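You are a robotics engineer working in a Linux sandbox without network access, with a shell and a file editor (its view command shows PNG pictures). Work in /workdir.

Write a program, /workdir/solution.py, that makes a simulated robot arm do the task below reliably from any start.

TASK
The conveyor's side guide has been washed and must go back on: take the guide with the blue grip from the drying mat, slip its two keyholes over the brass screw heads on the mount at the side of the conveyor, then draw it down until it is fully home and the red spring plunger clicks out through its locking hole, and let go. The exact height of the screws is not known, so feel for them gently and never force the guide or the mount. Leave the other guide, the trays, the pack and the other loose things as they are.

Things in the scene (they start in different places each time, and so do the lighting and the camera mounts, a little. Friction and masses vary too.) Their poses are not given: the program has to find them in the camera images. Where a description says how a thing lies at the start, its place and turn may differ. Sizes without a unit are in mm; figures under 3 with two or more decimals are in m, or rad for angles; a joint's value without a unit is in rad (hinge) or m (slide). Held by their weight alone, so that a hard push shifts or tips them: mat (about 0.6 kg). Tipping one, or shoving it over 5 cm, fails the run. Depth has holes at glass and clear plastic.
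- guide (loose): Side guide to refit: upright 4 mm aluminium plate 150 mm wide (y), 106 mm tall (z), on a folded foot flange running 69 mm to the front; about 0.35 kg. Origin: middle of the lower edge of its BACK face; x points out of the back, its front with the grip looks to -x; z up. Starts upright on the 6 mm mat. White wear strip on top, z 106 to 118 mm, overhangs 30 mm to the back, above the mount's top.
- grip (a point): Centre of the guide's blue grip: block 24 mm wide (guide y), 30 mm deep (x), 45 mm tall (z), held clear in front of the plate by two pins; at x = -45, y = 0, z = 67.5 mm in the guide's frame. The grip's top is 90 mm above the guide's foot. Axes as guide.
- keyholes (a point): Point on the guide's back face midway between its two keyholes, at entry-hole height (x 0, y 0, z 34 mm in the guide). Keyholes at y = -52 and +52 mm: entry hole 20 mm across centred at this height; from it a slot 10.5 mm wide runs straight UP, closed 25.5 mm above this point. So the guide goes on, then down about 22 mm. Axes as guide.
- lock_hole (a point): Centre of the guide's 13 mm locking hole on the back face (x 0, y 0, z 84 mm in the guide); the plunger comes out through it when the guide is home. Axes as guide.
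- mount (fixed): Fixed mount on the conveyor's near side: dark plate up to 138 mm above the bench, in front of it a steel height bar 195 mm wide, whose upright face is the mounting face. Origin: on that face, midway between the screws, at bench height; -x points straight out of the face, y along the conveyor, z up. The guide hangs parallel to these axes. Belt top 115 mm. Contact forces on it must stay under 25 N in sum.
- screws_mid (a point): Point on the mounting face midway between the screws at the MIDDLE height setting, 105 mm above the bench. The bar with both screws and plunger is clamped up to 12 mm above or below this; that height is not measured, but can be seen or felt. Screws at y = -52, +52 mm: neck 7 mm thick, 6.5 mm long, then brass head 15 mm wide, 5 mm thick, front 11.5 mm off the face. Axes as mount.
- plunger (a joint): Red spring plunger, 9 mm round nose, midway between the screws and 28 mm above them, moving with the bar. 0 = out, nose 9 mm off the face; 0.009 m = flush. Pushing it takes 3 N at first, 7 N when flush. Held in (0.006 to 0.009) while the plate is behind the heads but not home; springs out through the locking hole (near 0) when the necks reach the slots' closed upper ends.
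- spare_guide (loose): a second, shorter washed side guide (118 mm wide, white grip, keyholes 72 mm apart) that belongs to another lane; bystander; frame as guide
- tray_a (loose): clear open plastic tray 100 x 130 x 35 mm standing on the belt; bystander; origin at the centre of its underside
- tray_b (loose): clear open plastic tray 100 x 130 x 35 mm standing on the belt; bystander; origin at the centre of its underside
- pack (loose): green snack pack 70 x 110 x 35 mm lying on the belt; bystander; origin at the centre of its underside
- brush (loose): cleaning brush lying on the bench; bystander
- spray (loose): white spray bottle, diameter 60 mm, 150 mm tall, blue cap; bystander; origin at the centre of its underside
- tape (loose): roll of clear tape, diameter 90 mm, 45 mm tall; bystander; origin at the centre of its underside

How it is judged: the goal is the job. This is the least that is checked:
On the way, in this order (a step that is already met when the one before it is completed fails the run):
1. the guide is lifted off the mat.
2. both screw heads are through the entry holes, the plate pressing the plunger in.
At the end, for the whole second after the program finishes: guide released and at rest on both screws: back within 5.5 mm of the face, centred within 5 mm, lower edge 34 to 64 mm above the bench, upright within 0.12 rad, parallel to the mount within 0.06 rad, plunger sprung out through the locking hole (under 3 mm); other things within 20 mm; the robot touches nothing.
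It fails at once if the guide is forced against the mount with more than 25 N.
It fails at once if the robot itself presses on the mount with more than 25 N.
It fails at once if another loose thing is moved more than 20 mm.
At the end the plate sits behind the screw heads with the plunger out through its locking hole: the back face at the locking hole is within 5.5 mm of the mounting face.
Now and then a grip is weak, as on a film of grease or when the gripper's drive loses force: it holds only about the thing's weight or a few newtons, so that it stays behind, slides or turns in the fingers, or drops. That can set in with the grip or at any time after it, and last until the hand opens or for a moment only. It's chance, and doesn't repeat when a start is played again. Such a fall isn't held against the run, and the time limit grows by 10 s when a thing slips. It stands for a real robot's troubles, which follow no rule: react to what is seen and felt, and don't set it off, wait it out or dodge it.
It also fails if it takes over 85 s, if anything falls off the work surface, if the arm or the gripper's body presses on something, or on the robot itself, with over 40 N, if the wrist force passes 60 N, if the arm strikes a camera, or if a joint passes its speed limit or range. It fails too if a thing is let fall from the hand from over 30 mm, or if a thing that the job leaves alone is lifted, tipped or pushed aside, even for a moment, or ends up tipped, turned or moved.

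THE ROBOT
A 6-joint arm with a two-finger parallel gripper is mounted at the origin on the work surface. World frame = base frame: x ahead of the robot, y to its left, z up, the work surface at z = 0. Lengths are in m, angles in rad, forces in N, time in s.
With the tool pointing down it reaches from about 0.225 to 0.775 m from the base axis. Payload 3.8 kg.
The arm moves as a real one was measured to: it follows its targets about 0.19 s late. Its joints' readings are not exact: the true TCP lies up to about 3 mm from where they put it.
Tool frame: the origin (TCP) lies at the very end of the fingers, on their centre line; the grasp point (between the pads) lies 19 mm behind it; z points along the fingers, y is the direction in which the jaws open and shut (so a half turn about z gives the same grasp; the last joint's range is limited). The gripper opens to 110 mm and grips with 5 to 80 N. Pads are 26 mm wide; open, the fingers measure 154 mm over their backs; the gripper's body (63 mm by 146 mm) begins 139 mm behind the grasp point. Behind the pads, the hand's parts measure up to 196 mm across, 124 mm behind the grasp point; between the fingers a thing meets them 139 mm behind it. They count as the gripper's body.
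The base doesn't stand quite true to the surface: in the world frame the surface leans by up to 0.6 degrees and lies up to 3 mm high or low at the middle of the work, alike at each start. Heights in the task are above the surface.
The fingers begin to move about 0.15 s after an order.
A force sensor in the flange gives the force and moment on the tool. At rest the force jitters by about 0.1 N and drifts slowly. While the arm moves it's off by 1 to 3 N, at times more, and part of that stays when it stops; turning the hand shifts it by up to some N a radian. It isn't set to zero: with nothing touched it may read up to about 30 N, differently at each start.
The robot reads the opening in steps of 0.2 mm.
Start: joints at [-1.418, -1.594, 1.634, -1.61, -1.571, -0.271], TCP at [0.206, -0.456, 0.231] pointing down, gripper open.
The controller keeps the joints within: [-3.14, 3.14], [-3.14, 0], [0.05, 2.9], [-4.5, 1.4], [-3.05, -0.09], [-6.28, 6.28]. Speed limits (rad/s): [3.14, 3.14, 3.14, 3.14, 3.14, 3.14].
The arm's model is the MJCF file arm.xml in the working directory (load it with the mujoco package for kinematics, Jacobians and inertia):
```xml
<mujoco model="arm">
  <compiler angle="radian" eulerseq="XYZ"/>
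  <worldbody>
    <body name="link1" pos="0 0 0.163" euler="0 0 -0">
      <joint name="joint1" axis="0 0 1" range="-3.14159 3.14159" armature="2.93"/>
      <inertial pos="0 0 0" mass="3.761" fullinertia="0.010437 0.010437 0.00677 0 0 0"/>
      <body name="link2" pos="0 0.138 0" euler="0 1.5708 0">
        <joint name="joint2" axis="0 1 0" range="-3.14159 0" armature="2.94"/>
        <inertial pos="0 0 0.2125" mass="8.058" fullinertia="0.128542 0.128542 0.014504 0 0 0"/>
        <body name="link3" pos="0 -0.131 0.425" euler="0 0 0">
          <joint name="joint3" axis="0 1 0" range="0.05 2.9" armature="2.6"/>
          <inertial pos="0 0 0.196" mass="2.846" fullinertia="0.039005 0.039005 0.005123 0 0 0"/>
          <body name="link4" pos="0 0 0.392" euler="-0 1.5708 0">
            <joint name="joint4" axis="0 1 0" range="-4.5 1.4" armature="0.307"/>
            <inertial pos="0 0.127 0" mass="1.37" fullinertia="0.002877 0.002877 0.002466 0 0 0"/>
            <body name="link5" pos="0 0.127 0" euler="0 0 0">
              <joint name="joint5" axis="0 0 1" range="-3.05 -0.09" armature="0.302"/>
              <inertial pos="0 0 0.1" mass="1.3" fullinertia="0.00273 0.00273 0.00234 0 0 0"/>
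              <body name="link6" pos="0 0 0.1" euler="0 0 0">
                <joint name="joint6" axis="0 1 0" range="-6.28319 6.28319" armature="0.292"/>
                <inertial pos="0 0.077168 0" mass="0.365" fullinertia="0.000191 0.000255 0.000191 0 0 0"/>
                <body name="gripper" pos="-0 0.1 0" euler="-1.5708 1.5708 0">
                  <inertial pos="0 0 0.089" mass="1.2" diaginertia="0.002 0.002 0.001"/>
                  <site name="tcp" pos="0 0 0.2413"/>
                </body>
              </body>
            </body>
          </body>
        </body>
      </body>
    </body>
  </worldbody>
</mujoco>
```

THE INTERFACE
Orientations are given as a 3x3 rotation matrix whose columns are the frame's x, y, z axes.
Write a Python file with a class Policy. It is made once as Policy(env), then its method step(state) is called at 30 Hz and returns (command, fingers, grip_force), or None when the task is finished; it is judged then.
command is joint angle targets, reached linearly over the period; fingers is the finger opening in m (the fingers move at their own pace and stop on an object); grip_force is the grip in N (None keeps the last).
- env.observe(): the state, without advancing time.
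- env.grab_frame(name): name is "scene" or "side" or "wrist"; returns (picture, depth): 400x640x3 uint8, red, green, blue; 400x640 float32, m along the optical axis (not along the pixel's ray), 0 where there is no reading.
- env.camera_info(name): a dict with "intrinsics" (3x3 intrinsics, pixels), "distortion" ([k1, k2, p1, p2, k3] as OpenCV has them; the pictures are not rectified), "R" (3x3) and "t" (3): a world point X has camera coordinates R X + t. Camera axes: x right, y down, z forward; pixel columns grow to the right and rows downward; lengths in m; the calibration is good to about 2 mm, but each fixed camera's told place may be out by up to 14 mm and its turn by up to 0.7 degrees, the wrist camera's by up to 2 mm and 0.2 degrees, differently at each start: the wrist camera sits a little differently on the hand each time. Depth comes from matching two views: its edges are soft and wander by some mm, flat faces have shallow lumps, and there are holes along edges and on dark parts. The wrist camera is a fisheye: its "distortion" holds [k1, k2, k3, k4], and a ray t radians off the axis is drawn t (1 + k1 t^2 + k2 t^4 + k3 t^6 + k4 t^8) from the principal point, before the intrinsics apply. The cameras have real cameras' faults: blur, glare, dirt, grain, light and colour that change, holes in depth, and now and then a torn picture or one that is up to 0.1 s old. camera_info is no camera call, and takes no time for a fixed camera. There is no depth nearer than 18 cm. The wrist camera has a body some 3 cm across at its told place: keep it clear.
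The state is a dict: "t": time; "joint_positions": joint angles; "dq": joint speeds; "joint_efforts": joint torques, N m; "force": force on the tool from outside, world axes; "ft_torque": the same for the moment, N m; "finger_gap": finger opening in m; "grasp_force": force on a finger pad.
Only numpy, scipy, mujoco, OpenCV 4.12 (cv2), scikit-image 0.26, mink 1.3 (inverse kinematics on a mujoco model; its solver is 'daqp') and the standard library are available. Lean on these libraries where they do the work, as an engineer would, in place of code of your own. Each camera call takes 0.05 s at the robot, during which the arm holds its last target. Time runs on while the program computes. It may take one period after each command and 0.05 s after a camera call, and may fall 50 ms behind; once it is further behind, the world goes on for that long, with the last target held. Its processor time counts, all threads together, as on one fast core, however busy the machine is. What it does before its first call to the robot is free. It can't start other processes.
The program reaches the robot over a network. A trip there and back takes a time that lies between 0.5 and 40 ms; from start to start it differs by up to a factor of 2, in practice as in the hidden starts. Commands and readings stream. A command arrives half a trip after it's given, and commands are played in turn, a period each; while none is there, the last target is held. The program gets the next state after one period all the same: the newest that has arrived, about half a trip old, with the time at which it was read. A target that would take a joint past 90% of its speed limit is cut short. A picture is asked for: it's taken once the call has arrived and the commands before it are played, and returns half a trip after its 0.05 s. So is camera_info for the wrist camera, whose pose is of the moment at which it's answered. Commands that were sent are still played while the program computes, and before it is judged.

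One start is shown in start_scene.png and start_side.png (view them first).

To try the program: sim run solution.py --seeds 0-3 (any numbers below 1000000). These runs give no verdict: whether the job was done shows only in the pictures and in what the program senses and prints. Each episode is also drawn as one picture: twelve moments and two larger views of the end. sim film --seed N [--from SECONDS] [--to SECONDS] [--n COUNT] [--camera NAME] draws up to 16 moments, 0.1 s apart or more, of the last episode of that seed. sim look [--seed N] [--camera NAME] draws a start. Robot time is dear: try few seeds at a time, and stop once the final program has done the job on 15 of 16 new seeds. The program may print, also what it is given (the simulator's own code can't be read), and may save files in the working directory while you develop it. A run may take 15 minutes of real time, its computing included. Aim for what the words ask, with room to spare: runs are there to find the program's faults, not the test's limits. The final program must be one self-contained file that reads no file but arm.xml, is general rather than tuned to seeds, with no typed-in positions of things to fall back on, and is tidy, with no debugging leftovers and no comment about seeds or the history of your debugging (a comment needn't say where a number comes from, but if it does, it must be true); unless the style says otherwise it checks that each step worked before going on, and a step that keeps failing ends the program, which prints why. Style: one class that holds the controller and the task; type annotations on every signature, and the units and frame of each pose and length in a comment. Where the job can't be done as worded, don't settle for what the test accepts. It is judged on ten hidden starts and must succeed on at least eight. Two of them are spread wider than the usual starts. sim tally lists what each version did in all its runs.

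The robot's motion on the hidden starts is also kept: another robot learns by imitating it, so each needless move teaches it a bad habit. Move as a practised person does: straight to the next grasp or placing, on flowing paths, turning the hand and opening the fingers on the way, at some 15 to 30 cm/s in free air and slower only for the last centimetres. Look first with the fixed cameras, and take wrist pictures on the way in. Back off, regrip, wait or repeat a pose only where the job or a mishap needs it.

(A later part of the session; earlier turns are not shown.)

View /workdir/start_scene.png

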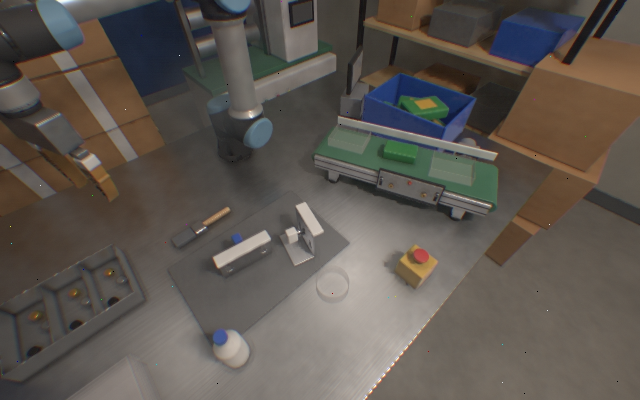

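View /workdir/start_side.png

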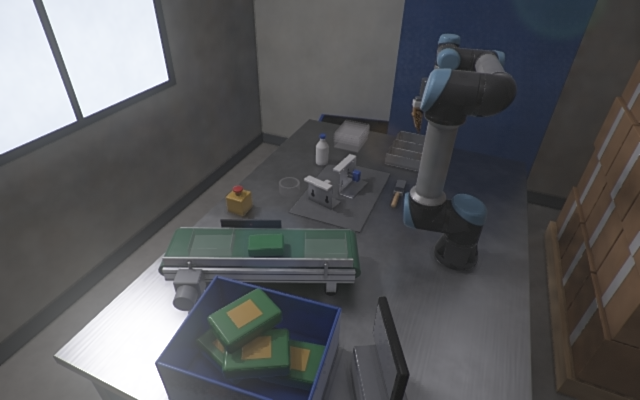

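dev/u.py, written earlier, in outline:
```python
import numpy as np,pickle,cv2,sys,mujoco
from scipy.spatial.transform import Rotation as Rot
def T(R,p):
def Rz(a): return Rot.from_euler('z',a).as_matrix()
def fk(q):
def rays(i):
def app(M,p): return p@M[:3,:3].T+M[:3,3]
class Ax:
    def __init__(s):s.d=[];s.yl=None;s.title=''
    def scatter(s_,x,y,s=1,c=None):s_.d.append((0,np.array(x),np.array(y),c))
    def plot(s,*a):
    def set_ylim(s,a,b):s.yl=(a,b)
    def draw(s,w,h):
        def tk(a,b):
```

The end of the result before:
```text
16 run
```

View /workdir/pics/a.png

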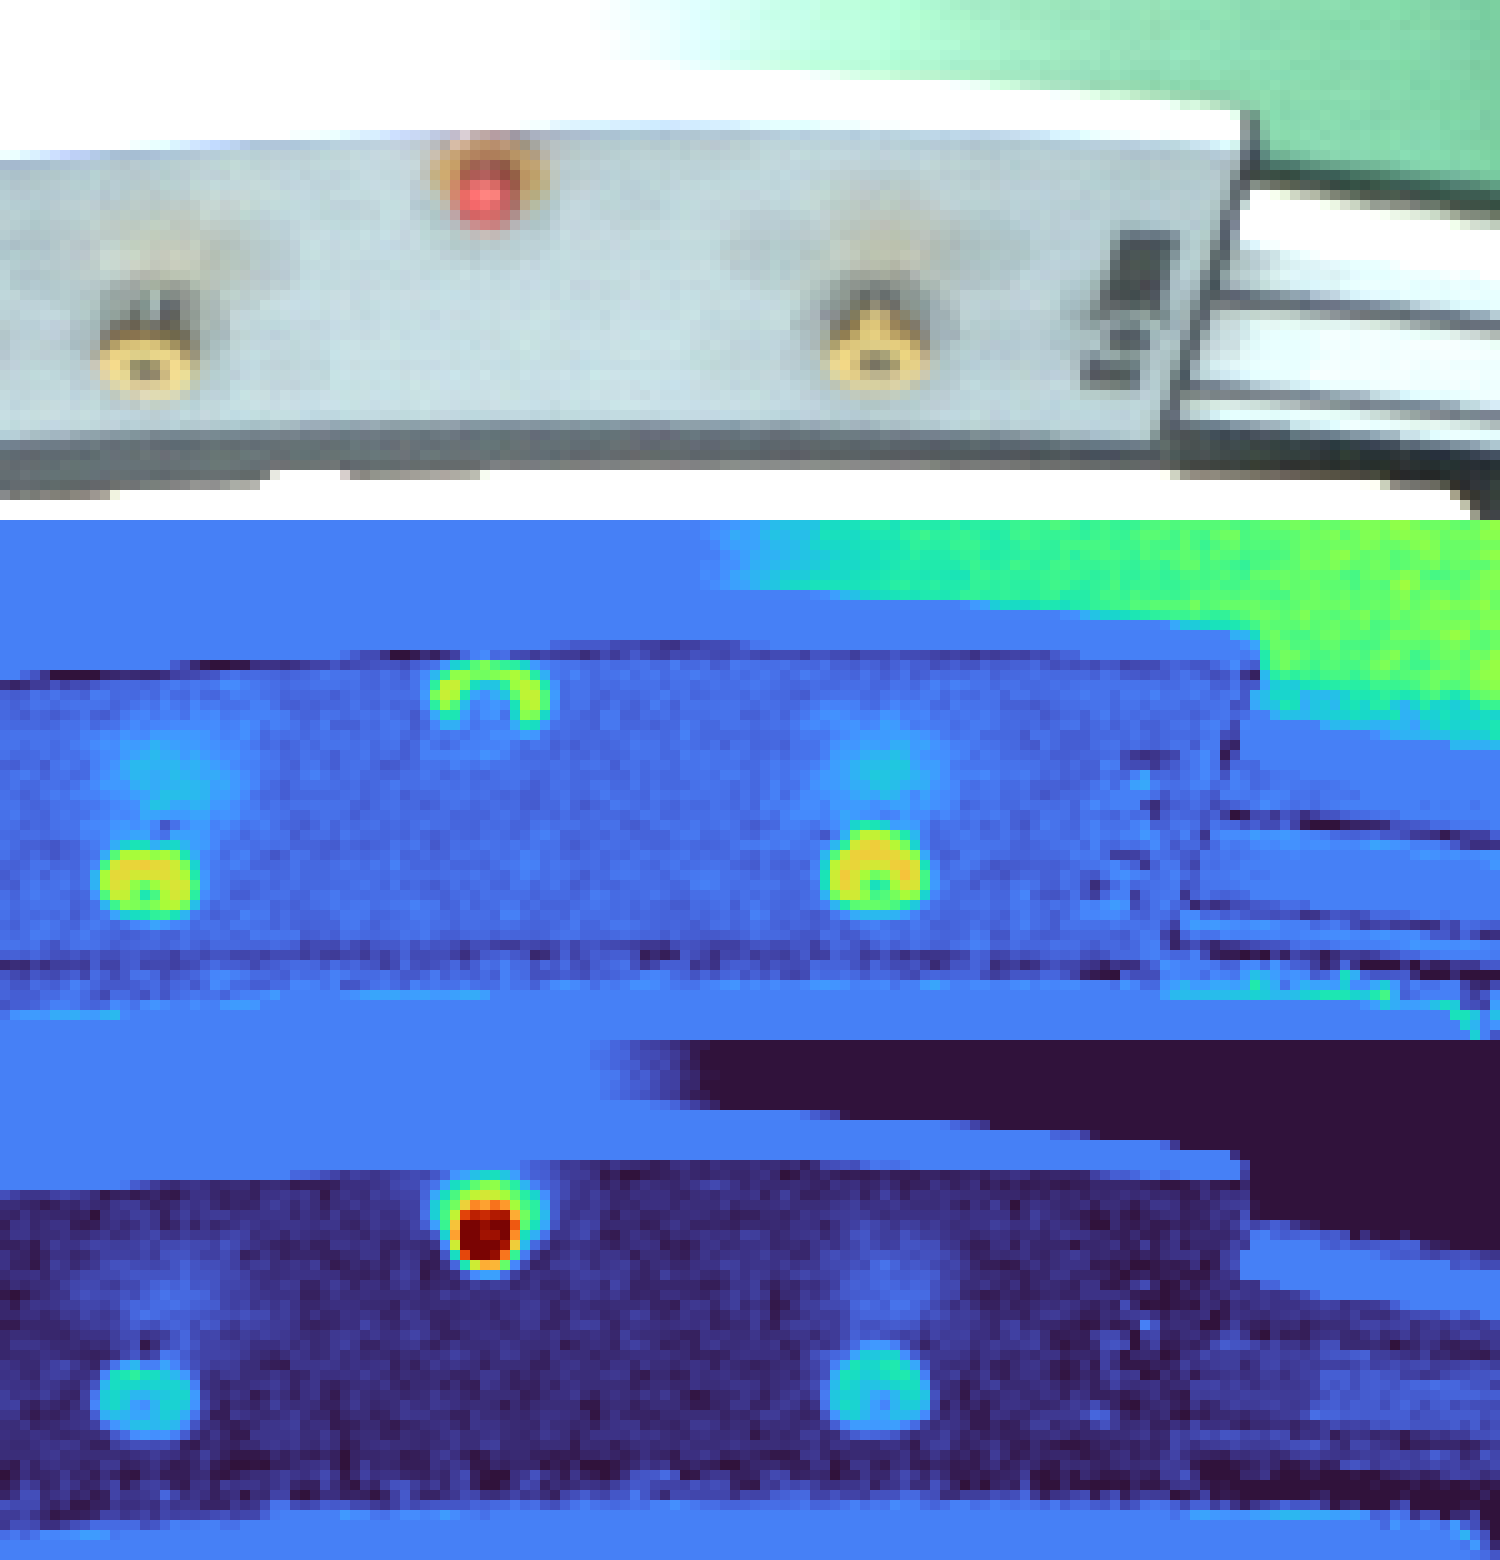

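```bash
cd /workdir; cat > solution.py <<'E'
"""Refit the conveyor's side guide: pick it off the mat and hang it on the mount's two screws.

Lengths are in m, angles in rad, forces in N and times in s. A pose is a 4x4 matrix; "A in B"
takes A's coordinates to B's. Frames:
  world  the robot's base frame
  bench  the world frame, tilted and raised so that z = 0 is the work surface
  tool   origin at the TCP, z along the fingers, y across the jaws
  guide  origin at the middle of the back face's lower edge, x out of the back, z up
  mount  origin on the mounting face midway between the screws, at their height, x into it, z up
"""
from collections import deque
from itertools import product
from types import SimpleNamespace
from typing import Any, Callable, Generator, Sequence

import cv2
import mink
import mujoco
import numpy as np
from scipy import ndimage
from scipy.spatial.transform import Rotation

Array = np.ndarray
View = SimpleNamespace  # one picture: name, rgb, depth (m), camera and tool (poses in world)
Steps = Generator[Array, None, Any]  # yields one set of joint targets (rad) per period
inv = np.linalg.inv

PERIOD = 1 / 30  # s

# The guide's parts as (low corner, high corner), m in the guide frame.
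GUIDE_BOXES = np.array([
    [[-0.004, -0.075, 0.000], [0.000, 0.075, 0.106]],  # plate
    [[-0.004, -0.075, 0.106], [0.030, 0.075, 0.118]],  # wear strip
    [[-0.069, -0.075, 0.000], [-0.004, 0.075, 0.004]],  # foot
    [[-0.060, -0.012, 0.045], [-0.030, 0.012, 0.090]],  # grip
])
GRIP = GUIDE_BOXES[3].mean(axis=0)  # m, guide frame
KEYHOLE_Z = 0.034  # m, entry holes' height in the guide frame
DRAW = 0.022  # m, from the entry holes down to home
MAT = 0.006  # m, thickness

# The mount; m in the mount frame unless noted.
SCREW_Y = 0.052
SCREW_HEIGHT = 0.105  # m above the bench, at the middle setting
HEAD_X = -0.0115  # the heads' front faces
HEAD_RADIUS = 0.0075
PLUNGER = np.array([-0.0045, 0.0, 0.028])  # centre of its round nose when it is out
BELT_HEIGHT = 0.115  # m above the bench

# The hand.
PAD_DEPTH = 0.019  # m, grasp point behind the TCP
TILT = np.radians(25)  # the fingers lean so that the camera sees the plate's front and the screws
OPENING = 0.060  # m
GRIP_FORCE = 70.0  # N
PICTURE_AGE = 0.06  # s, from a picture's exposure to the state that arrives with it

# Motion.
SPEED = 0.28  # m/s in free air
ACCELERATION = 0.8  # m/s^2
TURN_RADIUS = 0.18  # m of path that a radian of turning counts for
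LOOK_X = -0.125  # m, mount frame: the screws still show over the held guide from here
FEEL_X = -0.018  # m, mount frame: where feeling for the screws begins
FEEL_SPEED = 0.008  # m/s


class Policy:
    """Finds the guide and the mount, and runs the job as a generator of joint targets."""

    def __init__(self, env: Any) -> None:
        self.env = env
        model = mujoco.MjModel.from_xml_path("arm.xml")
        self.arm = mink.Configuration(model)  # as commanded
        self.probe = mink.Configuration(model)  # for forward kinematics
        self.reach = mink.FrameTask("tcp", "site", position_cost=1.0, orientation_cost=0.3)
        self.limits = [mink.ConfigurationLimit(model)]
        self.faces = self._guide_faces()
        self.skin, self.skin_normals = self._guide_skin()

        self.state = env.observe()
        self.history = deque([self.state], maxlen=30)
        self.arm.update(self.state["joint_positions"])
        self.target = self._tool_pose()  # commanded tool in world
        self.fingers = self.state["finger_gap"]  # m, commanded opening
        self.lenses = {name: env.camera_info(name) for name in ("scene", "side", "wrist")}
        self.rays = {name: self._pixel_rays(name) for name in self.lenses}
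        self.eye = inv(self.target) @ self._told_pose("wrist")  # wrist camera in tool

        self.bench = np.eye(4)  # bench in world
        self.guide = np.eye(4)  # guide in world, where it last lay
        self.held = np.eye(4)  # guide in tool, while it is gripped
        self.mount = np.eye(4)  # mount in world
        self.clutter = np.empty((0, 3))  # m, world: points on things to carry the guide past
        self.shift = np.eye(4)  # world-frame correction that the running move blends in
        self.tare = np.zeros(3)  # N, world: the force reading with nothing touched
        self.job = self._job()

    def step(self, state: dict) -> tuple[Array, float, float] | None:
        self.state = state
        self.history.append(state)
        try:
            return next(self.job), self.fingers, GRIP_FORCE
        except StopIteration:
            print("Done: the guide hangs on both screws and the plunger is out.")
        except RuntimeError as reason:
            print(f"Stopped: {reason}.")
        return None

    # ------------------------------------------------------------------ the task

    def _job(self) -> Steps:
        self._survey()
        yield from self._pick()
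        yield from self._carry()
        yield from self._sight()
        yield from self._hang()
        yield from self._release()

    def _survey(self) -> None:
        """Place the bench, the guide, the mount and the clutter before moving."""
        for _ in range(5):
            self.bench = self._fit_bench(self._picture("wrist"))
            view = self._levelled(self._picture("scene"))
            guide = self._search_guide(view, [np.eye(4)])
            mount = self._search_mount(view)
            if guide is not None and mount is not None:
                break
        else:
            raise RuntimeError("the cameras do not show both the guide and the mount")
        self.guide, self.mount = guide, mount
        self.clutter = self._find_clutter(view)

    def _pick(self) -> Steps:
        """Go to the grip, correcting the aim with the wrist camera on the way, and close on it."""
        planned = self.guide
        goal = planned @ self._grasp(TILT)
        above = self._moved(goal, planned[:3, :3] @ [-0.025, 0.0, 0.135])

        def correct_aim() -> None:
            view = self._picture("wrist")
            seen = self._track_guide(view, self._centre_on_blue(view, self.guide))
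            if seen is not None:
                self.guide = self._stood(seen)
                self.shift = self.guide @ inv(planned)

        self.fingers = OPENING
        yield from self._follow(self._path([above, goal]), 0.03,
                                cues=[(0.15, correct_aim), (0.07, correct_aim)])
        # The scene camera's error is much the same everywhere on the bench.
        error = self.guide[:3, 3] - planned[:3, 3]
        self.mount = self._moved(self.mount, error)
        self.clutter = self.clutter + error
        self.fingers = 0.0
        yield from self._until(lambda: self.state["grasp_force"] > 0.6 * GRIP_FORCE, 1.5)
        self.held = inv(self._tool_pose()) @ self.guide

    def _carry(self) -> Steps:
        """Lift the guide no higher than the clutter asks and bring it before the mount."""
        goal = self._tool_for([LOOK_X, 0.0, 0.0])
        yield from self._follow(self._clear_path(goal), 0.05)

    def _sight(self) -> Steps:
        """Measure the screws and the held guide in one picture, so the camera's error cancels."""
        yield from self._until(self._still, 0.6)
        for _ in range(4):
            view = self._picture("wrist")
            guide = self._track_guide(view, view.tool @ self.held)
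            mount = self._measure_mount(view)
            if guide is not None and mount is not None:
                self.held, self.mount = inv(view.tool) @ guide, mount
                return
        raise RuntimeError("no sight")

    def _hang(self) -> Steps:
        at = np.array([FEEL_X, 0.0, 0.0])  # m, mount frame: the entry holes' commanded midpoint
        yield from self._follow(self._path([self._tool_for(at)], 0.01), FEEL_SPEED)
        readings = []
        while at[0] < FEEL_X + 0.003:
            at[0] += FEEL_SPEED * PERIOD
            readings.append(self.state["force"])
            yield self._command(self._tool_for(at))
        self.tare = np.mean(readings[-6:], axis=0)
        while self._force()[0] > -9 and at[0] < 0.004:
            at[0] += 0.005 * PERIOD
            yield self._command(self._tool_for(at))
        while self._force()[2] < 8 and at[2] > -0.026:
            at[0] += np.clip((self._force()[0] + 8) * 0.0004, -0.004, 0.002) * PERIOD * (at[2] > -0.015)
            at[2] -= (0.012 if -0.018 < at[2] < -0.004 else 0.005) * PERIOD
            yield self._command(self._tool_for(at))

    def _release(self) -> Steps:
        self.fingers = OPENING
        yield from self._until(lambda: self.state["finger_gap"] > 0.04, 1.0)
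        away = self._moved(self.target, self.mount[:3, :3] @ [-0.07, 0.0, 0.07])
        yield from self._follow(self._path([away]), 0.05)
        yield from self._until(self._still, 0.6)
        view = self._picture("wrist")
        self._track_guide(view, self.mount @ self._pose([0, 0, -KEYHOLE_Z - DRAW]))

    # ------------------------------------------------------------------ poses

    @staticmethod
    def _pose(position: Sequence[float] = (0, 0, 0), turn: Sequence[float] = (0, 0, 0)) -> Array:
        """The pose with this position (m) and rotation vector (rad)."""
        pose = np.eye(4)
        pose[:3, :3] = Rotation.from_rotvec(turn).as_matrix()
        pose[:3, 3] = position
        return pose

    @staticmethod
    def _apply(pose: Array, points: Array) -> Array:
        """Points (m) of the pose's own frame, in its parent frame."""
        return points @ pose[:3, :3].T + pose[:3, 3]

    @staticmethod
    def _turn_of(pose: Array) -> Array:
        """The pose's rotation vector (rad)."""
        return Rotation.from_matrix(pose[:3, :3]).as_rotvec()

    @staticmethod
    def _heading(pose: Array) -> float:
        """The angle (rad) of the pose's y axis about its parent's z."""
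        return float(np.arctan2(-pose[0, 1], pose[1, 1]))

    def _moved(self, pose: Array, offset: Array) -> Array:
        """The pose, shifted by an offset (m) in its parent frame."""
        return self._pose(offset) @ pose

    def _upright(self, pose: Array, height: float) -> Array:
        """A pose in world, set square to the bench at this height (m) above it."""
        local = inv(self.bench) @ pose
        return self.bench @ self._pose([*local[:2, 3], height], [0, 0, self._heading(local)])

    def _stood(self, guide: Array) -> Array:
        """The guide in world, stood on the mat with its grip kept where it was seen."""
        return self._upright(guide @ self._pose(GRIP), MAT + GRIP[2]) @ self._pose(-GRIP)

    def _grasp(self, tilt: float) -> Array:
        """Tool in guide, the pads on the grip's sides and the fingers `tilt` rad off straight down."""
        return self._pose(GRIP, [0, np.pi - tilt, 0]) @ self._pose([0, 0, PAD_DEPTH])

    def _tool_for(self, at: Sequence[float]) -> Array:
        """Tool in world that puts the held guide's entry holes at `at` (m, mount frame)."""
        return self.mount @ self._pose(np.subtract(at, [0, 0, KEYHOLE_Z])) @ inv(self.held)

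    # ------------------------------------------------------------------ the arm

    def _tool_pose(self, joints: Array | None = None) -> Array:
        """Tool in world for these joint angles (rad), by default the measured ones."""
        self.probe.update(self.state["joint_positions"] if joints is None else joints)
        return self.probe.get_transform_frame_to_world("tcp", "site").as_matrix()

    def _force(self) -> Array:
        """The contact force (N) on the guide in mount axes, averaged over two readings."""
        reading = (self.history[-1]["force"] + self.history[-2]["force"]) / 2
        return (reading - self.tare) @ self.mount[:3, :3]

    def _still(self) -> bool:
        return np.linalg.norm(self._tool_pose()[:3, 3] - self.target[:3, 3]) < 0.0012

    def _command(self, tool: Array) -> Array:
        """Joint targets (rad) for the tool in world."""
        self.reach.set_target(mink.SE3.from_matrix(tool))
        for _ in range(3):
            change = mink.solve_ik(self.arm, [self.reach], 1.0, "daqp", 1e-6, limits=self.limits)
            self.arm.integrate_inplace(change, 1.0)
        if np.linalg.norm(self.reach.compute_error(self.arm)[:3]) > 0.005:
            raise RuntimeError("the hand's next pose is out of reach")
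        self.target = tool
        return self.arm.q.copy()

    def _until(self, done: Callable[[], bool], timeout: float) -> Steps:
        """Hold the pose until `done`, for at most `timeout` s; returns whether it came true."""
        deadline = self.state["t"] + timeout
        while not done():
            if self.state["t"] > deadline:
                return False
            yield self.arm.q.copy()
        return True

    def _path(self, via: list[Array], rounding: float = 0.03) -> Array:
        """Closely spaced tool poses in world, from the present target along `via`.

        Corners are rounded over about `rounding` m. Turning is split into a swing about the
        vertical, taken the way that winds the last joint least, and the remaining tilt.
        """
        corners, turned = [np.r_[self.target[:3, 3], 0.0, self._turn_of(np.eye(4))]], 0.0
        for last, pose in zip([self.target, *via], via):
            base = np.arctan2(pose[1, 3], pose[0, 3]) - np.arctan2(last[1, 3], last[0, 3])
            wrist = self._heading(pose) - self._heading(last) - base
            turned += base + (wrist + np.pi) % (2 * np.pi) - np.pi
            tilt = self._turn_of(self._pose(turn=[0, 0, -turned]) @ pose @ inv(self.target))
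            corners.append(np.r_[pose[:3, 3], TURN_RADIUS * turned, TURN_RADIUS * tilt])
        along = np.r_[0, np.cumsum(np.linalg.norm(np.diff(corners, axis=0), axis=1) + 1e-9)]
        marks = np.linspace(0, along[-1], max(int(along[-1] / 0.001), 20))
        line = np.column_stack([np.interp(marks, along, column) for column in np.transpose(corners)])
        pad = len(line)
        line = np.pad(line, ((pad, pad), (0, 0)), "reflect", reflect_type="odd")
        line = ndimage.gaussian_filter1d(line, min(rounding / marks[1], pad / 4), axis=0)[pad:-pad]
        swing = Rotation.from_rotvec(np.outer(line[:, 3], [0, 0, 1]) / TURN_RADIUS)
        turn = swing * Rotation.from_rotvec(line[:, 4:] / TURN_RADIUS)
        poses = np.tile(np.eye(4), (len(line), 1, 1))
        poses[:, :3, :3] = turn.as_matrix() @ self.target[:3, :3]
        poses[:, :3, 3] = line[:, :3]
        return poses

    def _clear_path(self, goal: Array) -> Array:
        """The lowest arch to `goal` (tool in world) on which the held guide misses the clutter."""
        start = self.target
        low, high = GUIDE_BOXES[:, 0].min(axis=0), GUIDE_BOXES[:, 1].max(axis=0)

        def gaps(tool: Array) -> Array:
            points = self._apply(inv(tool @ self.held), self.clutter)
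            return np.linalg.norm(points - np.clip(points, low, high), axis=1)

        margin = np.minimum(0.022, 0.7 * np.minimum(gaps(start), gaps(goal)))
        ahead = self._moved(goal, -0.03 * self.mount[:3, 0])
        for rise in np.arange(0.06, 0.22, 0.02):
            top = self._moved(start, [0, 0, rise])
            over = self._moved(goal, [0, 0, max(top[2, 3] - goal[2, 3], 0.0)])
            half = self._between(top, over, 0.5)
            for via in ([top, ahead, goal], [top, half, goal], [top, over, goal]):
                path = self._path(via)
                if all((gaps(tool) >= margin).all() for tool in path[::12]):
                    return path
        raise RuntimeError("there is no clear way from the guide to the mount")

    def _between(self, first: Array, second: Array, share: float) -> Array:
        """The pose `share` of the way from one pose to another of the same parent frame."""
        pose = first @ self._pose(turn=share * self._turn_of(inv(first) @ second))
        pose[:3, 3] = first[:3, 3] + share * (second[:3, 3] - first[:3, 3])
        return pose

    def _follow(self, path: Array, end_speed: float,
                cues: Sequence[tuple[float, Callable[[], None]]] = ()) -> Steps:
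        """Run along `path` (tool in world), slowing to `end_speed` (m/s) over its last part.

        Each cue is called once, when that much path (m) is left; a cue may set `self.shift`.
        """
        turns = Rotation.from_matrix(path[:, :3, :3])
        moves = np.c_[np.diff(path[:, :3, 3], axis=0),
                      TURN_RADIUS * (turns[1:] * turns[:-1].inv()).as_rotvec()]
        lengths = np.linalg.norm(moves, axis=1) + 1e-9
        along = np.r_[0, np.cumsum(lengths)]
        bend = np.linalg.norm(np.gradient(moves / lengths[:, None], axis=0), axis=1) / lengths
        limit = np.minimum(SPEED, np.sqrt(1.5 * ACCELERATION / (np.r_[bend, 0] + 1e-6)))
        limit = np.minimum(limit, end_speed + 4.0 * (along[-1] - along))
        limit[0] = 0.0
        gain = 2 * ACCELERATION * along
        squared = np.minimum.accumulate(limit ** 2 - gain) + gain
        squared = np.minimum.accumulate((squared + gain)[::-1])[::-1] - gain
        speed = np.sqrt(np.maximum(squared, 1e-8))
        times = np.r_[0, np.cumsum(2 * lengths / (speed[1:] + speed[:-1]))]
        ticks = np.linspace(0, times[-1], int(np.ceil(times[-1] / PERIOD)) + 1)[1:]

        cues = list(cues)
        self.shift = shift = eased = np.eye(4)
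        for index in np.interp(ticks, times, np.arange(len(path))):
            k = min(int(index), len(path) - 2)
            eased = self._between(eased, self.shift, 0.3)
            shift = self._between(shift, eased, 0.3)
            yield self._command(shift @ self._between(path[k], path[k + 1], index - k))
            if cues and along[-1] - along[k] < cues[0][0]:
                cues.pop(0)[1]()

    # ------------------------------------------------------------------ the cameras

    def _told_pose(self, name: str) -> Array:
        """Camera in world, as its calibration gave it at the start."""
        pose = np.eye(4)
        pose[:3, :3], pose[:3, 3] = self.lenses[name]["R"], self.lenses[name]["t"]
        return inv(pose)

    def _pixel_rays(self, name: str) -> Array:
        """Each pixel's point at 1 m depth, in the camera frame."""
        lens = self.lenses[name]
        pixels = np.dstack(np.meshgrid(np.arange(640.0), np.arange(400.0))).reshape(-1, 1, 2)
        undistort = cv2.fisheye.undistortPoints if name == "wrist" else cv2.undistortPoints
        flat = undistort(pixels, lens["intrinsics"], lens["distortion"]).reshape(400, 640, 2)
        return np.dstack([flat.clip(-50, 50), np.ones((400, 640))])

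    def _picture(self, name: str) -> View:
        rgb, depth = self.env.grab_frame(name)
        self.state = self.env.observe()
        self.history.append(self.state)
        times = [state["t"] for state in self.history]
        joints = np.transpose([state["joint_positions"] for state in self.history])
        tool = self._tool_pose(np.array([np.interp(times[-1] - PICTURE_AGE, times, q) for q in joints]))
        camera = tool @ self.eye if name == "wrist" else self._told_pose(name)
        return View(name=name, rgb=rgb, depth=depth, camera=camera, tool=tool)

    def _project(self, view: View, frame: Array, points: Array) -> tuple[Array, Array]:
        """Pixels and depths (m) of points (m) given in `frame` (a pose in world)."""
        lens = self.lenses[view.name]
        local = self._apply(inv(view.camera) @ frame, points.reshape(-1, 3))
        local[:, 2] = np.maximum(local[:, 2], 1e-3)
        project = cv2.fisheye.projectPoints if view.name == "wrist" else cv2.projectPoints
        pixels = project(local[:, None], np.zeros(3), np.zeros(3), lens["intrinsics"], lens["distortion"])
        return pixels[0].reshape(-1, 2), local[:, 2]

    def _cloud(self, view: View, frame: Array, window: Any = np.s_[:, :]) -> Array:
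        """The picture's points (m) in `frame` (a pose in world); NaN where there is no depth."""
        depth = np.where(view.depth[window] > 0, view.depth[window], np.nan)
        return self._apply(inv(frame) @ view.camera, self.rays[view.name][window] * depth[..., None])

    def _inside(self, view: View, frame: Array, low: Array, high: Array) -> tuple[Array, Array]:
        """Points (m) and colours within a box, all in `frame` (a pose in world)."""
        lattice = np.array(list(product(*np.linspace(low, high, 3).T)))
        pixels = self._project(view, frame, lattice)[0].clip(0, [640, 400]).astype(int)
        (left, top), (right, bottom) = pixels.min(axis=0), pixels.max(axis=0)
        window = np.s_[top:bottom + 1, left:right + 1]
        points = self._cloud(view, frame, window)
        keep = ((points > low) & (points < high)).all(axis=-1)
        return points[keep], view.rgb[window][keep]

    def _rectify(self, view: View, frame: Array, axes: Sequence[Any]) -> Array:
        """The picture resampled on a flat grid in `frame` (a pose in world).

        `axes` holds the grid's x, y and z values (m), one of them a single number.
        """
        sparse = [np.linspace(np.min(a), np.max(a), min(np.size(a), 21)) for a in axes]
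        grid = np.stack(np.meshgrid(*sparse, indexing="ij"), axis=-1).squeeze()
        pixels = self._project(view, frame, grid)[0].reshape(21, 21, 2)
        zoom = [np.size(a) / 21 for a in axes if np.size(a) > 1]
        u, v = (ndimage.zoom(pixels[..., k], zoom, np.float32, 1, "nearest") for k in (0, 1))
        return cv2.remap(view.rgb, u, v, cv2.INTER_CUBIC).astype(np.float32)

    @staticmethod
    def _blueness(rgb: Array) -> Array:
        red, green, blue = np.moveaxis(rgb.astype(np.float32), -1, 0)
        return (blue - np.maximum(red, green)) / (red + green + blue + 30)

    @staticmethod
    def _fit_plane(across: Array, values: Array, tolerances: Sequence[float]) -> tuple[Array, int]:
        """Slopes and offset (m) of values over `across`, shedding outliers; and the inlier count."""
        design = np.c_[across, np.ones(len(values))]
        fit = np.r_[np.zeros(design.shape[1] - 1), np.median(values)]
        for tolerance in tolerances:
            keep = np.abs(design @ fit - values) < tolerance
            fit = np.linalg.lstsq(design[keep], values[keep], rcond=None)[0]
        return fit, int(keep.sum())

    def _fit_bench(self, view: View) -> Array:
        """Bench in world, as this picture has it."""
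        points = self._cloud(view, np.eye(4), np.s_[::3, ::3]).reshape(-1, 3)
        points = points[(np.abs(points[:, 2]) < 0.04) & (np.hypot(*points[:, :2].T) < 0.9)]
        if len(points) < 500:
            return self.bench
        fit, _ = self._fit_plane(points[:, :2], points[:, 2], (0.012, 0.006, 0.004, 0.003, 0.002, 0.002))
        return self._pose([0, 0, fit[2]], [fit[1], -fit[0], 0])

    def _levelled(self, view: View) -> View:
        """A fixed camera's picture, its pose corrected so that the bench lies where it should."""
        view.camera = self.bench @ inv(self._fit_bench(view)) @ view.camera
        return view

    # ------------------------------------------------------------------ seeing the guide

    @staticmethod
    def _guide_faces() -> tuple[Array, Array, Array]:
        """Low corners, high corners (m) and normals of the parts' faces, in the guide frame."""
        faces = []
        for box, axis, side in product(GUIDE_BOXES, range(3), (0, 1)):
            flat = box.copy()
            flat[:, axis] = box[side, axis]
            faces.append([*flat, np.eye(3)[axis] * (2 * side - 1)])
        return tuple(np.transpose(faces, (1, 0, 2)))

    def _guide_skin(self) -> tuple[Array, Array]:
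        """Points (m) spread over the guide's broad faces, and their normals, in the guide frame."""
        points, normals = [], []
        for low, high, normal in zip(*self.faces):
            if np.sort(high - low)[1] > 0.02:
                counts = np.maximum(np.round((high - low) / 0.009), 1)
                shares = np.array(list(product(*[(np.arange(n) + 0.5) / n for n in counts])))
                points += list(low + shares * (high - low))
                normals += [normal] * len(shares)
        return np.array(points), np.array(normals)

    def _agreement(self, view: View, guide: Array) -> tuple[float, float]:
        """Shares of the guide's near side (guide in world) that depth confirms and sees through."""
        sight = self._apply(inv(guide), view.camera[:3, 3]) - self.skin
        facing = (sight * self.skin_normals).sum(axis=1) / np.linalg.norm(sight, axis=1)
        near = facing > 0.15
        pixels, depth = self._project(view, guide, self.skin[near])
        u, v = np.round(pixels).clip(0, [639, 399]).astype(int).T
        seen = view.depth[v, u]
        beyond = np.where(seen > 0, (seen - depth) * facing[near], -1.0)
        return float(np.mean(np.abs(beyond) < 0.004)), float(np.mean(beyond > 0.008))

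    def _track_guide(self, view: View, guess: Array) -> Array | None:
        """Guide in world, fitted to the depth picture from a guess; None if it does not fit."""
        low, high = GUIDE_BOXES[:, 0].min(axis=0) - 0.02, GUIDE_BOXES[:, 1].max(axis=0) + 0.02
        points, _ = self._inside(view, guess, low, high)
        points = self._apply(guess, points[::max(len(points) // 1500, 1)])
        x, y, z = self._apply(inv(view.tool), points).T
        on_fingers = (np.abs(x) < 0.017) & (z < 0.004) & (np.abs(y) > self.state["finger_gap"] / 2 - 0.003)
        points = points[~(on_fingers & (np.abs(y) < 0.09))]
        above_bench = self._apply(inv(self.bench), points)[:, 2] > MAT + 0.008
        points = points[above_bench]
        if len(points) < 150:
            return None
        guide = guess
        for reach in (0.02, 0.014, 0.01, 0.007, 0.005, 0.004, 0.003, 0.003):
            eye = self._apply(inv(guide), view.camera[:3, 3])
            shown = ((eye - self.faces[0]) * self.faces[2]).sum(axis=1) > 0.0
            lows, highs, normals = (part[shown] for part in self.faces)
            local = self._apply(inv(guide), points)
            gaps = local[:, None] - np.clip(local[:, None], lows, highs)
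            nearest = np.einsum("ijk,ijk->ij", gaps, gaps).argmin(axis=1)
            gap, normal = gaps[np.arange(len(local)), nearest], normals[nearest]
            distance = np.linalg.norm(gap, axis=1)
            # A point beyond a face's edge pulls the edge towards it.
            outside = distance > np.abs((gap * normal).sum(axis=1)) + 0.001
            normal[outside] = gap[outside] / distance[outside, None]
            weight = np.maximum(1 - (distance / reach) ** 2, 0)[:, None]
            rows = weight * np.c_[normal, np.cross(local - GRIP, normal) / 0.05]
            misfit = weight[:, 0] * (gap * normal).sum(axis=1)
            change = np.linalg.solve(rows.T @ rows + 2 * np.eye(6), rows.T @ misfit)
            guide = guide @ self._pose(GRIP + change[:3], change[3:] / 0.05) @ self._pose(-GRIP)
        guide = guide @ self._pose([0, self._grip_offset(view, guide), 0])
        confirmed, seen_through = self._agreement(view, guide)
        return guide if confirmed > 0.3 and seen_through < 0.12 else None

    def _grip_offset(self, view: View, guide: Array) -> float:
        """How far (m, guide y) the grip's blue top lies from where `guide` (in world) puts it."""
        eye = self._apply(inv(guide), view.camera[:3, 3]) - GRIP
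        if eye[2] < 8 * abs(eye[1]):
            return 0.0
        ys = np.linspace(-0.025, 0.025, 201)
        top = self._rectify(view, guide, [np.linspace(-0.043, -0.034, 21), ys, GUIDE_BOXES[3, 1, 2]])
        profile = (top[..., 2] - top[..., 0]).mean(axis=0)
        blue = ys[profile > (profile.max() + np.percentile(profile, 25)) / 2]
        return float(blue.mean()) if blue.size and 0.019 < np.ptp(blue) < 0.028 else 0.0

    def _centre_on_blue(self, view: View, guide: Array) -> Array:
        """The guide in world, shifted so that its grip is on the blue points seen near it."""
        points, colours = self._inside(view, guide, GRIP - 0.05, GRIP + 0.05)
        blue = points[self._blueness(colours) > 0.1]
        if len(blue) < 30:
            return guide
        eye = self._apply(inv(guide), view.camera[:3, 3]) - GRIP
        surface = GRIP + np.ptp(GUIDE_BOXES[3], axis=0) / 2 * eye / np.linalg.norm(eye)
        return guide @ self._pose(np.median(blue, axis=0) - surface)

    def _search_guide(self, view: View, postures: list[Array]) -> Array | None:
        """Guide in world: tries each posture (guide in bench) all round each blue patch."""
        cloud = self._cloud(view, self.bench)
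        blue = self._blueness(cv2.GaussianBlur(view.rgb, (0, 0), 0.8)) > 0.07
        labels, count = ndimage.label(blue & (cloud[..., 2] > 0) & (cloud[..., 2] < 0.12))
        eye = self._apply(inv(self.bench), view.camera[:3, 3])
        guesses = []
        for label in np.flatnonzero(np.bincount(labels.ravel())[1:] >= 10) + 1:
            patch = cloud[labels == label]
            centre = np.median(patch, axis=0)
            if np.median(np.linalg.norm(patch - centre, axis=1)) > 0.025 or np.hypot(*centre[:2]) > 0.9:
                continue
            centre += 0.012 * (centre - eye) / np.linalg.norm(centre - eye)
            for posture in postures:
                grip = self._apply(posture, GRIP) + [0, 0, MAT]
                if abs(centre[2] - grip[2]) < 0.025:
                    for yaw in np.radians(np.arange(0, 360, 10)):
                        guesses.append(self.bench @ self._pose([*centre[:2], MAT], [0, 0, yaw])
                                       @ self._pose([-grip[0], -grip[1], 0]) @ posture)

        def merit(guide: Array) -> float:
            confirmed, seen_through = self._agreement(view, guide)
            return confirmed - seen_through

        fits = [self._track_guide(view, guess) for guess in sorted(guesses, key=merit)[-4:]]
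        return max((fit for fit in fits if fit is not None), key=merit, default=None)

    # ------------------------------------------------------------------ seeing the mount

    def _search_mount(self, view: View) -> Array | None:
        """Mount in world, roughly: the 0.2 m long wall that stands just above the belt's edge."""
        points = self._cloud(view, self.bench).reshape(-1, 3)
        points = points[np.hypot(*points[:, :2].T) < 1.0]
        belt = points[np.abs(points[:, 2] - BELT_HEIGHT) < 0.005, :2]
        wall = points[np.abs(points[:, 2] - BELT_HEIGHT - 0.017) < 0.007, :2]
        cells = ((wall + 1.0) / 0.005).astype(int)
        grid = np.zeros((401, 401), bool)
        grid[tuple(cells.T)] = True
        labels = ndimage.label(grid, np.ones((3, 3)))[0][tuple(cells.T)]
        best, mount = 0, None
        for label in np.flatnonzero(np.bincount(labels) > 60):
            part = wall[labels == label]
            centre = np.median(part, axis=0)
            inward = np.linalg.eigh(np.cov(part.T))[1][:, 0]
            inward *= np.sign(inward @ (centre - view.camera[:2, 3]))
            axes = np.array([inward, [-inward[1], inward[0]]])
            x, y = axes @ (part - centre).T
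            ends = np.percentile(y[np.abs(x) < 0.008], [1, 99]) if (np.abs(x) < 0.008).any() else [0, 0]
            x, y = axes @ (belt - centre).T
            behind = np.sum((np.abs(x - 0.09) < 0.06) & (np.abs(y) < 0.2))
            if abs(np.ptp(ends) - 0.195) < 0.03 and behind > max(best, 300):
                best = behind
                mount = self.bench @ self._pose([*(centre + np.mean(ends) * axes[1]), SCREW_HEIGHT],
                                                [0, 0, np.arctan2(inward[1], inward[0])])
        return None if mount is None else self._fit_face(view, mount)

    def _fit_face(self, view: View, mount: Array) -> Array | None:
        """Mount in world, moved and turned about its z onto the bar's face as depth shows it."""
        for depth, tolerances in ((0.03, (0.012, 0.006, 0.003)), (0.006, (0.003, 0.002, 0.0015))):
            points, _ = self._inside(view, mount, np.array([-depth, -0.085, -0.018]),
                                     np.array([depth, 0.085, 0.022]))
            if len(points) < 100:
                return None
            (slope, offset), _ = self._fit_plane(points[:, 1], points[:, 0], tolerances)
            mount = mount @ self._pose([offset, 0, 0], [0, 0, -np.arctan(slope)])
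        return mount

    def _measure_mount(self, view: View) -> Array | None:
        """Mount in world, from the bar's face and the two brass heads; None if they do not show."""
        self.bench = self._fit_bench(view)
        height = (inv(self.bench) @ self.mount)[2, 3]
        mount = self._fit_face(view, self._upright(self.mount, height))
        if mount is None:
            return None
        cell = 0.0004  # m
        ys, zs = np.arange(-250, 251) * cell, np.arange(-90, 91) * cell
        heads = self._rectify(view, mount, [HEAD_X, ys, zs])
        nose = self._rectify(view, mount, [PLUNGER[0], ys, zs + PLUNGER[2]])
        redness = cv2.GaussianBlur(nose[..., 0] - nose[..., 1], (0, 0), 0.003 / cell)
        # Only a head's lower rim stands against the bar; its upper side shows as the light falls.
        dy, dz = np.mgrid[-30:31, -30:31] * cell
        off_rim = (np.hypot(dy, dz) - HEAD_RADIUS) / 0.0012
        kernel = -off_rim * np.exp(-off_rim ** 2 / 2) * (dz < 0.002)
        kernel = (kernel - np.abs(kernel) * kernel.sum() / np.abs(kernel).sum()) * 2 / np.abs(kernel).sum()
        rim = cv2.filter2D(heads[..., 0] - heads[..., 2], -1, kernel)
        half = round(SCREW_Y / cell)
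        loose = ndimage.maximum_filter(rim, 5)
        score = loose[:-2 * half] + loose[2 * half:] + 0.5 * redness[half:-half]
        row, column = np.unravel_index(score.argmax(), score.shape)
        centres, contrast = [], []
        for middle in (row, row + 2 * half):
            corner = np.maximum([middle - 8, column - 8], 0)
            patch = rim[corner[0]:middle + 9, corner[1]:column + 9]
            peak = corner + ndimage.center_of_mass(np.maximum(patch - 0.85 * patch.max(), 1e-9))
            centres.append([ys[0], zs[0]] + peak * cell)
            contrast.append(patch.max())
        span, middle = centres[1] - centres[0], np.mean(centres, axis=0)
        self.note = (span, middle, contrast, redness[row + half, column] - np.median(redness))
        if min(contrast) < 6 or np.linalg.norm(span - [2 * SCREW_Y, 0]) > 0.003:
            return None
        return mount @ self._pose([0, *middle])

    def _find_clutter(self, view: View) -> Array:
        """Points (m, world) on whatever stands before the mount, the guide itself left out."""
        cloud = self._cloud(view, self.bench)
        steps = ndimage.morphological_gradient(view.depth, 3)
        points = self._apply(self.bench, cloud[(steps < 0.025) & (np.abs(cloud[..., 2] - 0.105) < 0.08)])
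        local = self._apply(inv(self.guide), points)[:, None]
        gaps = np.linalg.norm(local - np.clip(local, GUIDE_BOXES[:, 0], GUIDE_BOXES[:, 1]), axis=2)
        points = points[(gaps.min(axis=1) > 0.014) & (self._apply(inv(self.mount), points)[:, 0] < -0.04)
                        & (np.linalg.norm(points - self.guide[:3, 3], axis=1) < 0.6)]
        _, first, counts = np.unique(np.round(points / 0.01), axis=0, return_index=True, return_counts=True)
        return points[first[counts >= 3]]
E
cat > dev/t1.py <<'E'
from u import *
sys.path.insert(0,'.');import glob,time,solution as S
class Env:
    def __init__(s,d):s.d=d
    def observe(s):return s.d['st']
    def camera_info(s,n):return s.d[n+'_info']
    def grab_frame(s,n):return s.d[n][0]
for f in sorted(glob.glob('data/cap*')):
    d=pickle.load(open(f,'rb'));P=S.Policy(Env(d));t=time.time()
    try:P._survey()
    except RuntimeError as e:
        v=P._levelled(P._picture('scene'));print(f,e,P._search_guide(v,[np.eye(4)]) is None,P._search_mount(v) is None);continue
    t=time.time()-t;v=P._levelled(P._picture('scene'));v2=P._levelled(P._picture('side'));g2=P._search_guide(v2,[np.eye(4)])
    P.held=inv(P._grasp(S.TILT));P.target=P._stood(P.guide)@P._grasp(S.TILT);t2=time.time()
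    try:path=P._clear_path(P._tool_for([S.LOOK_X,0,0]));h=path[:,2,3].max()-path[0,2,3]
    except RuntimeError:h=-1
    print(f[-10:],'%.2f %.2f'%(t,time.time()-t2),P.guide[:3,3],'%4.0f'%np.degrees(P._heading(P.guide)),np.array(P._agreement(v,P.guide)).round(2),P.mount[:3,3],'%4.0f'%np.degrees(P._heading(P.mount)),P._turn_of(P.bench)[:2],P.bench[2,3].round(4),len(P.clutter),'h %.3f'%h,None if g2 is None else (g2-P.guide)[:2,3])
E
OMP_NUM_THREADS=1 python dev/t1.py
```

```text
286532.pkl 0.40 0.01 [ 0.4799 -0.1135  0.0025]  -16 [0.39 0.04] [0.5837 0.1989 0.1025]  103 [ 0.0003 -0.0042] -0.005 572 h 0.066 [0.0258 0.0089]
286724.pkl 0.47 0.01 [ 0.5339 -0.1604  0.0047]  -25 [0.36 0.05] [0.5374 0.2166 0.1053]  112 [ 0.0028 -0.0065] -0.0038 607 h 0.066 None
287245.pkl 0.40 0.10 [ 0.5942 -0.2623  0.0003]    1 [0.34 0.03] [0.5701 0.2485 0.1012]  118 [ 0.002  -0.0059] -0.0077 658 h 0.160 None
287394.pkl 0.20 0.10 [ 0.4713 -0.1929  0.0037]  105 [0.74 0.06] [0.508  0.2333 0.1053]  101 [ 0.003  -0.0077] -0.0043 774 h 0.160 None
300260.pkl 0.85 0.11 [ 0.5567 -0.3456  0.0002]    2 [0.35 0.03] [0.6719 0.2076 0.1009]  106 [ 0.0006 -0.0054] -0.0079 741 h 0.160 [-0.     -0.0062]
336784.pkl 0.53 0.01 [ 0.4692 -0.12    0.0003]  -69 [0.36 0.02] [0.4809 0.1177 0.1002]  101 [ 0.0003 -0.0027] -0.0061 673 h 0.065 [0.0305 0.0122]
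340118.pkl 0.28 0.01 [ 0.4459 -0.1418  0.0029]  165 [0.74 0.1 ] [0.578  0.2476 0.1036]  116 [ 0.001  -0.0037] -0.0038 646 h 0.066 None
352468.pkl 0.42 0.01 [ 0.4144 -0.0926  0.0012] -173 [0.71 0.1 ] [0.5972 0.244  0.1014]  105 [-0.0013 -0.0049] -0.0063 579 h 0.066 [-0.0071  0.0021]
355524.pkl 0.54 0.01 [ 0.5305 -0.121   0.004 ] -133 [0.79 0.02] [0.6709 0.2538 0.1049]  104 [ 0.0027 -0.0069] -0.0054 560 h 0.067 [0.009  0.0039]
358961.pkl 0.79 0.01 [ 0.517  -0.1177  0.0026]  100 [0.76 0.04] [0.5251 0.1688 0.1017]  102 [-0.0008 -0.0067] -0.0067 580 h 0.065 None
361118.pkl 0.78 0.13 [ 0.5582 -0.2789  0.0021]    6 [0.36 0.04] [0.6141 0.2738 0.1032]  102 [ 0.0009 -0.0055] -0.0055 788 h 0.160 [-0.004   0.0039]
366760.pkl 0.29 0.08 [ 0.5474 -0.2641  0.003 ]  106 [0.8  0.03] [0.6813 0.1758 0.104 ]  108 [ 0.001  -0.0042] -0.004 541 h 0.160 None
379168.pkl 0.27 0.13 [ 0.5416 -0.301   0.0017]  -43 [0.36 0.03] [0.5706 0.1931 0.1033]  105 [ 0.0027 -0.0039] -0.0044 709 h 0.160 None
381568.pkl 0.25 0.01 [ 0.6199 -0.2287  0.0045]    7 [0.33 0.03] [0.6363 0.117  0.1056]  108 [ 0.0026 -0.006 ] -0.0036 535 h 0.066 [-0.0079  0.0047]
387394.pkl 0.53 0.02 [ 0.5531 -0.2224  0.0006]  -92 [0.57 0.01] [0.5692 0.2254 0.1005]  116 [ 0.0015 -0.0071] -0.0089 556 h 0.066 None
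390034.pkl 0.74 0.16 [ 0.4427 -0.2855  0.0022]  135 [0.77 0.05] [0.5349 0.2024 0.1014]  114 [-0.001  -0.0059] -0.0065 674 h 0.160 None
393371.pkl 0.61 0.01 [ 0.5522 -0.1557  0.0014]   14 [0.36 0.04] [0.6549 0.1579 0.1022]  108 [ 0.0019 -0.0041] -0.0058 483 h 0.066 None
395108.pkl 0.37 0.16 [ 0.4892 -0.2287  0.0036] -154 [0.73 0.06] [0.5992 0.1982 0.1052]  102 [ 0.0044 -0.0056] -0.0041 789 h 0.160 [-0.0015 -0.0013]
400919.pkl 0.50 0.01 [ 0.5131 -0.1725  0.0002] -162 [0.77 0.04] [0.6309 0.1023 0.1005]  103 [ 0.0001 -0.004 ] -0.007 489 h 0.065 [-0.0037 -0.0007]
407624.pkl 0.68 0.16 [ 0.484  -0.3397  0.0035]  -59 [0.36 0.02] [0.5954 0.2327 0.1055]  111 [ 0.0037 -0.0056] -0.0037 714 h 0.160 [ 0.0199 -0.0153]
409667.pkl 0.47 0.20 [ 0.4955 -0.2971  0.0008]   47 [0.39 0.03] [0.6601 0.1367 0.1023]  104 [ 0.0017 -0.0071] -0.0077 671 h 0.160 [-0.0001  0.008 ]
```

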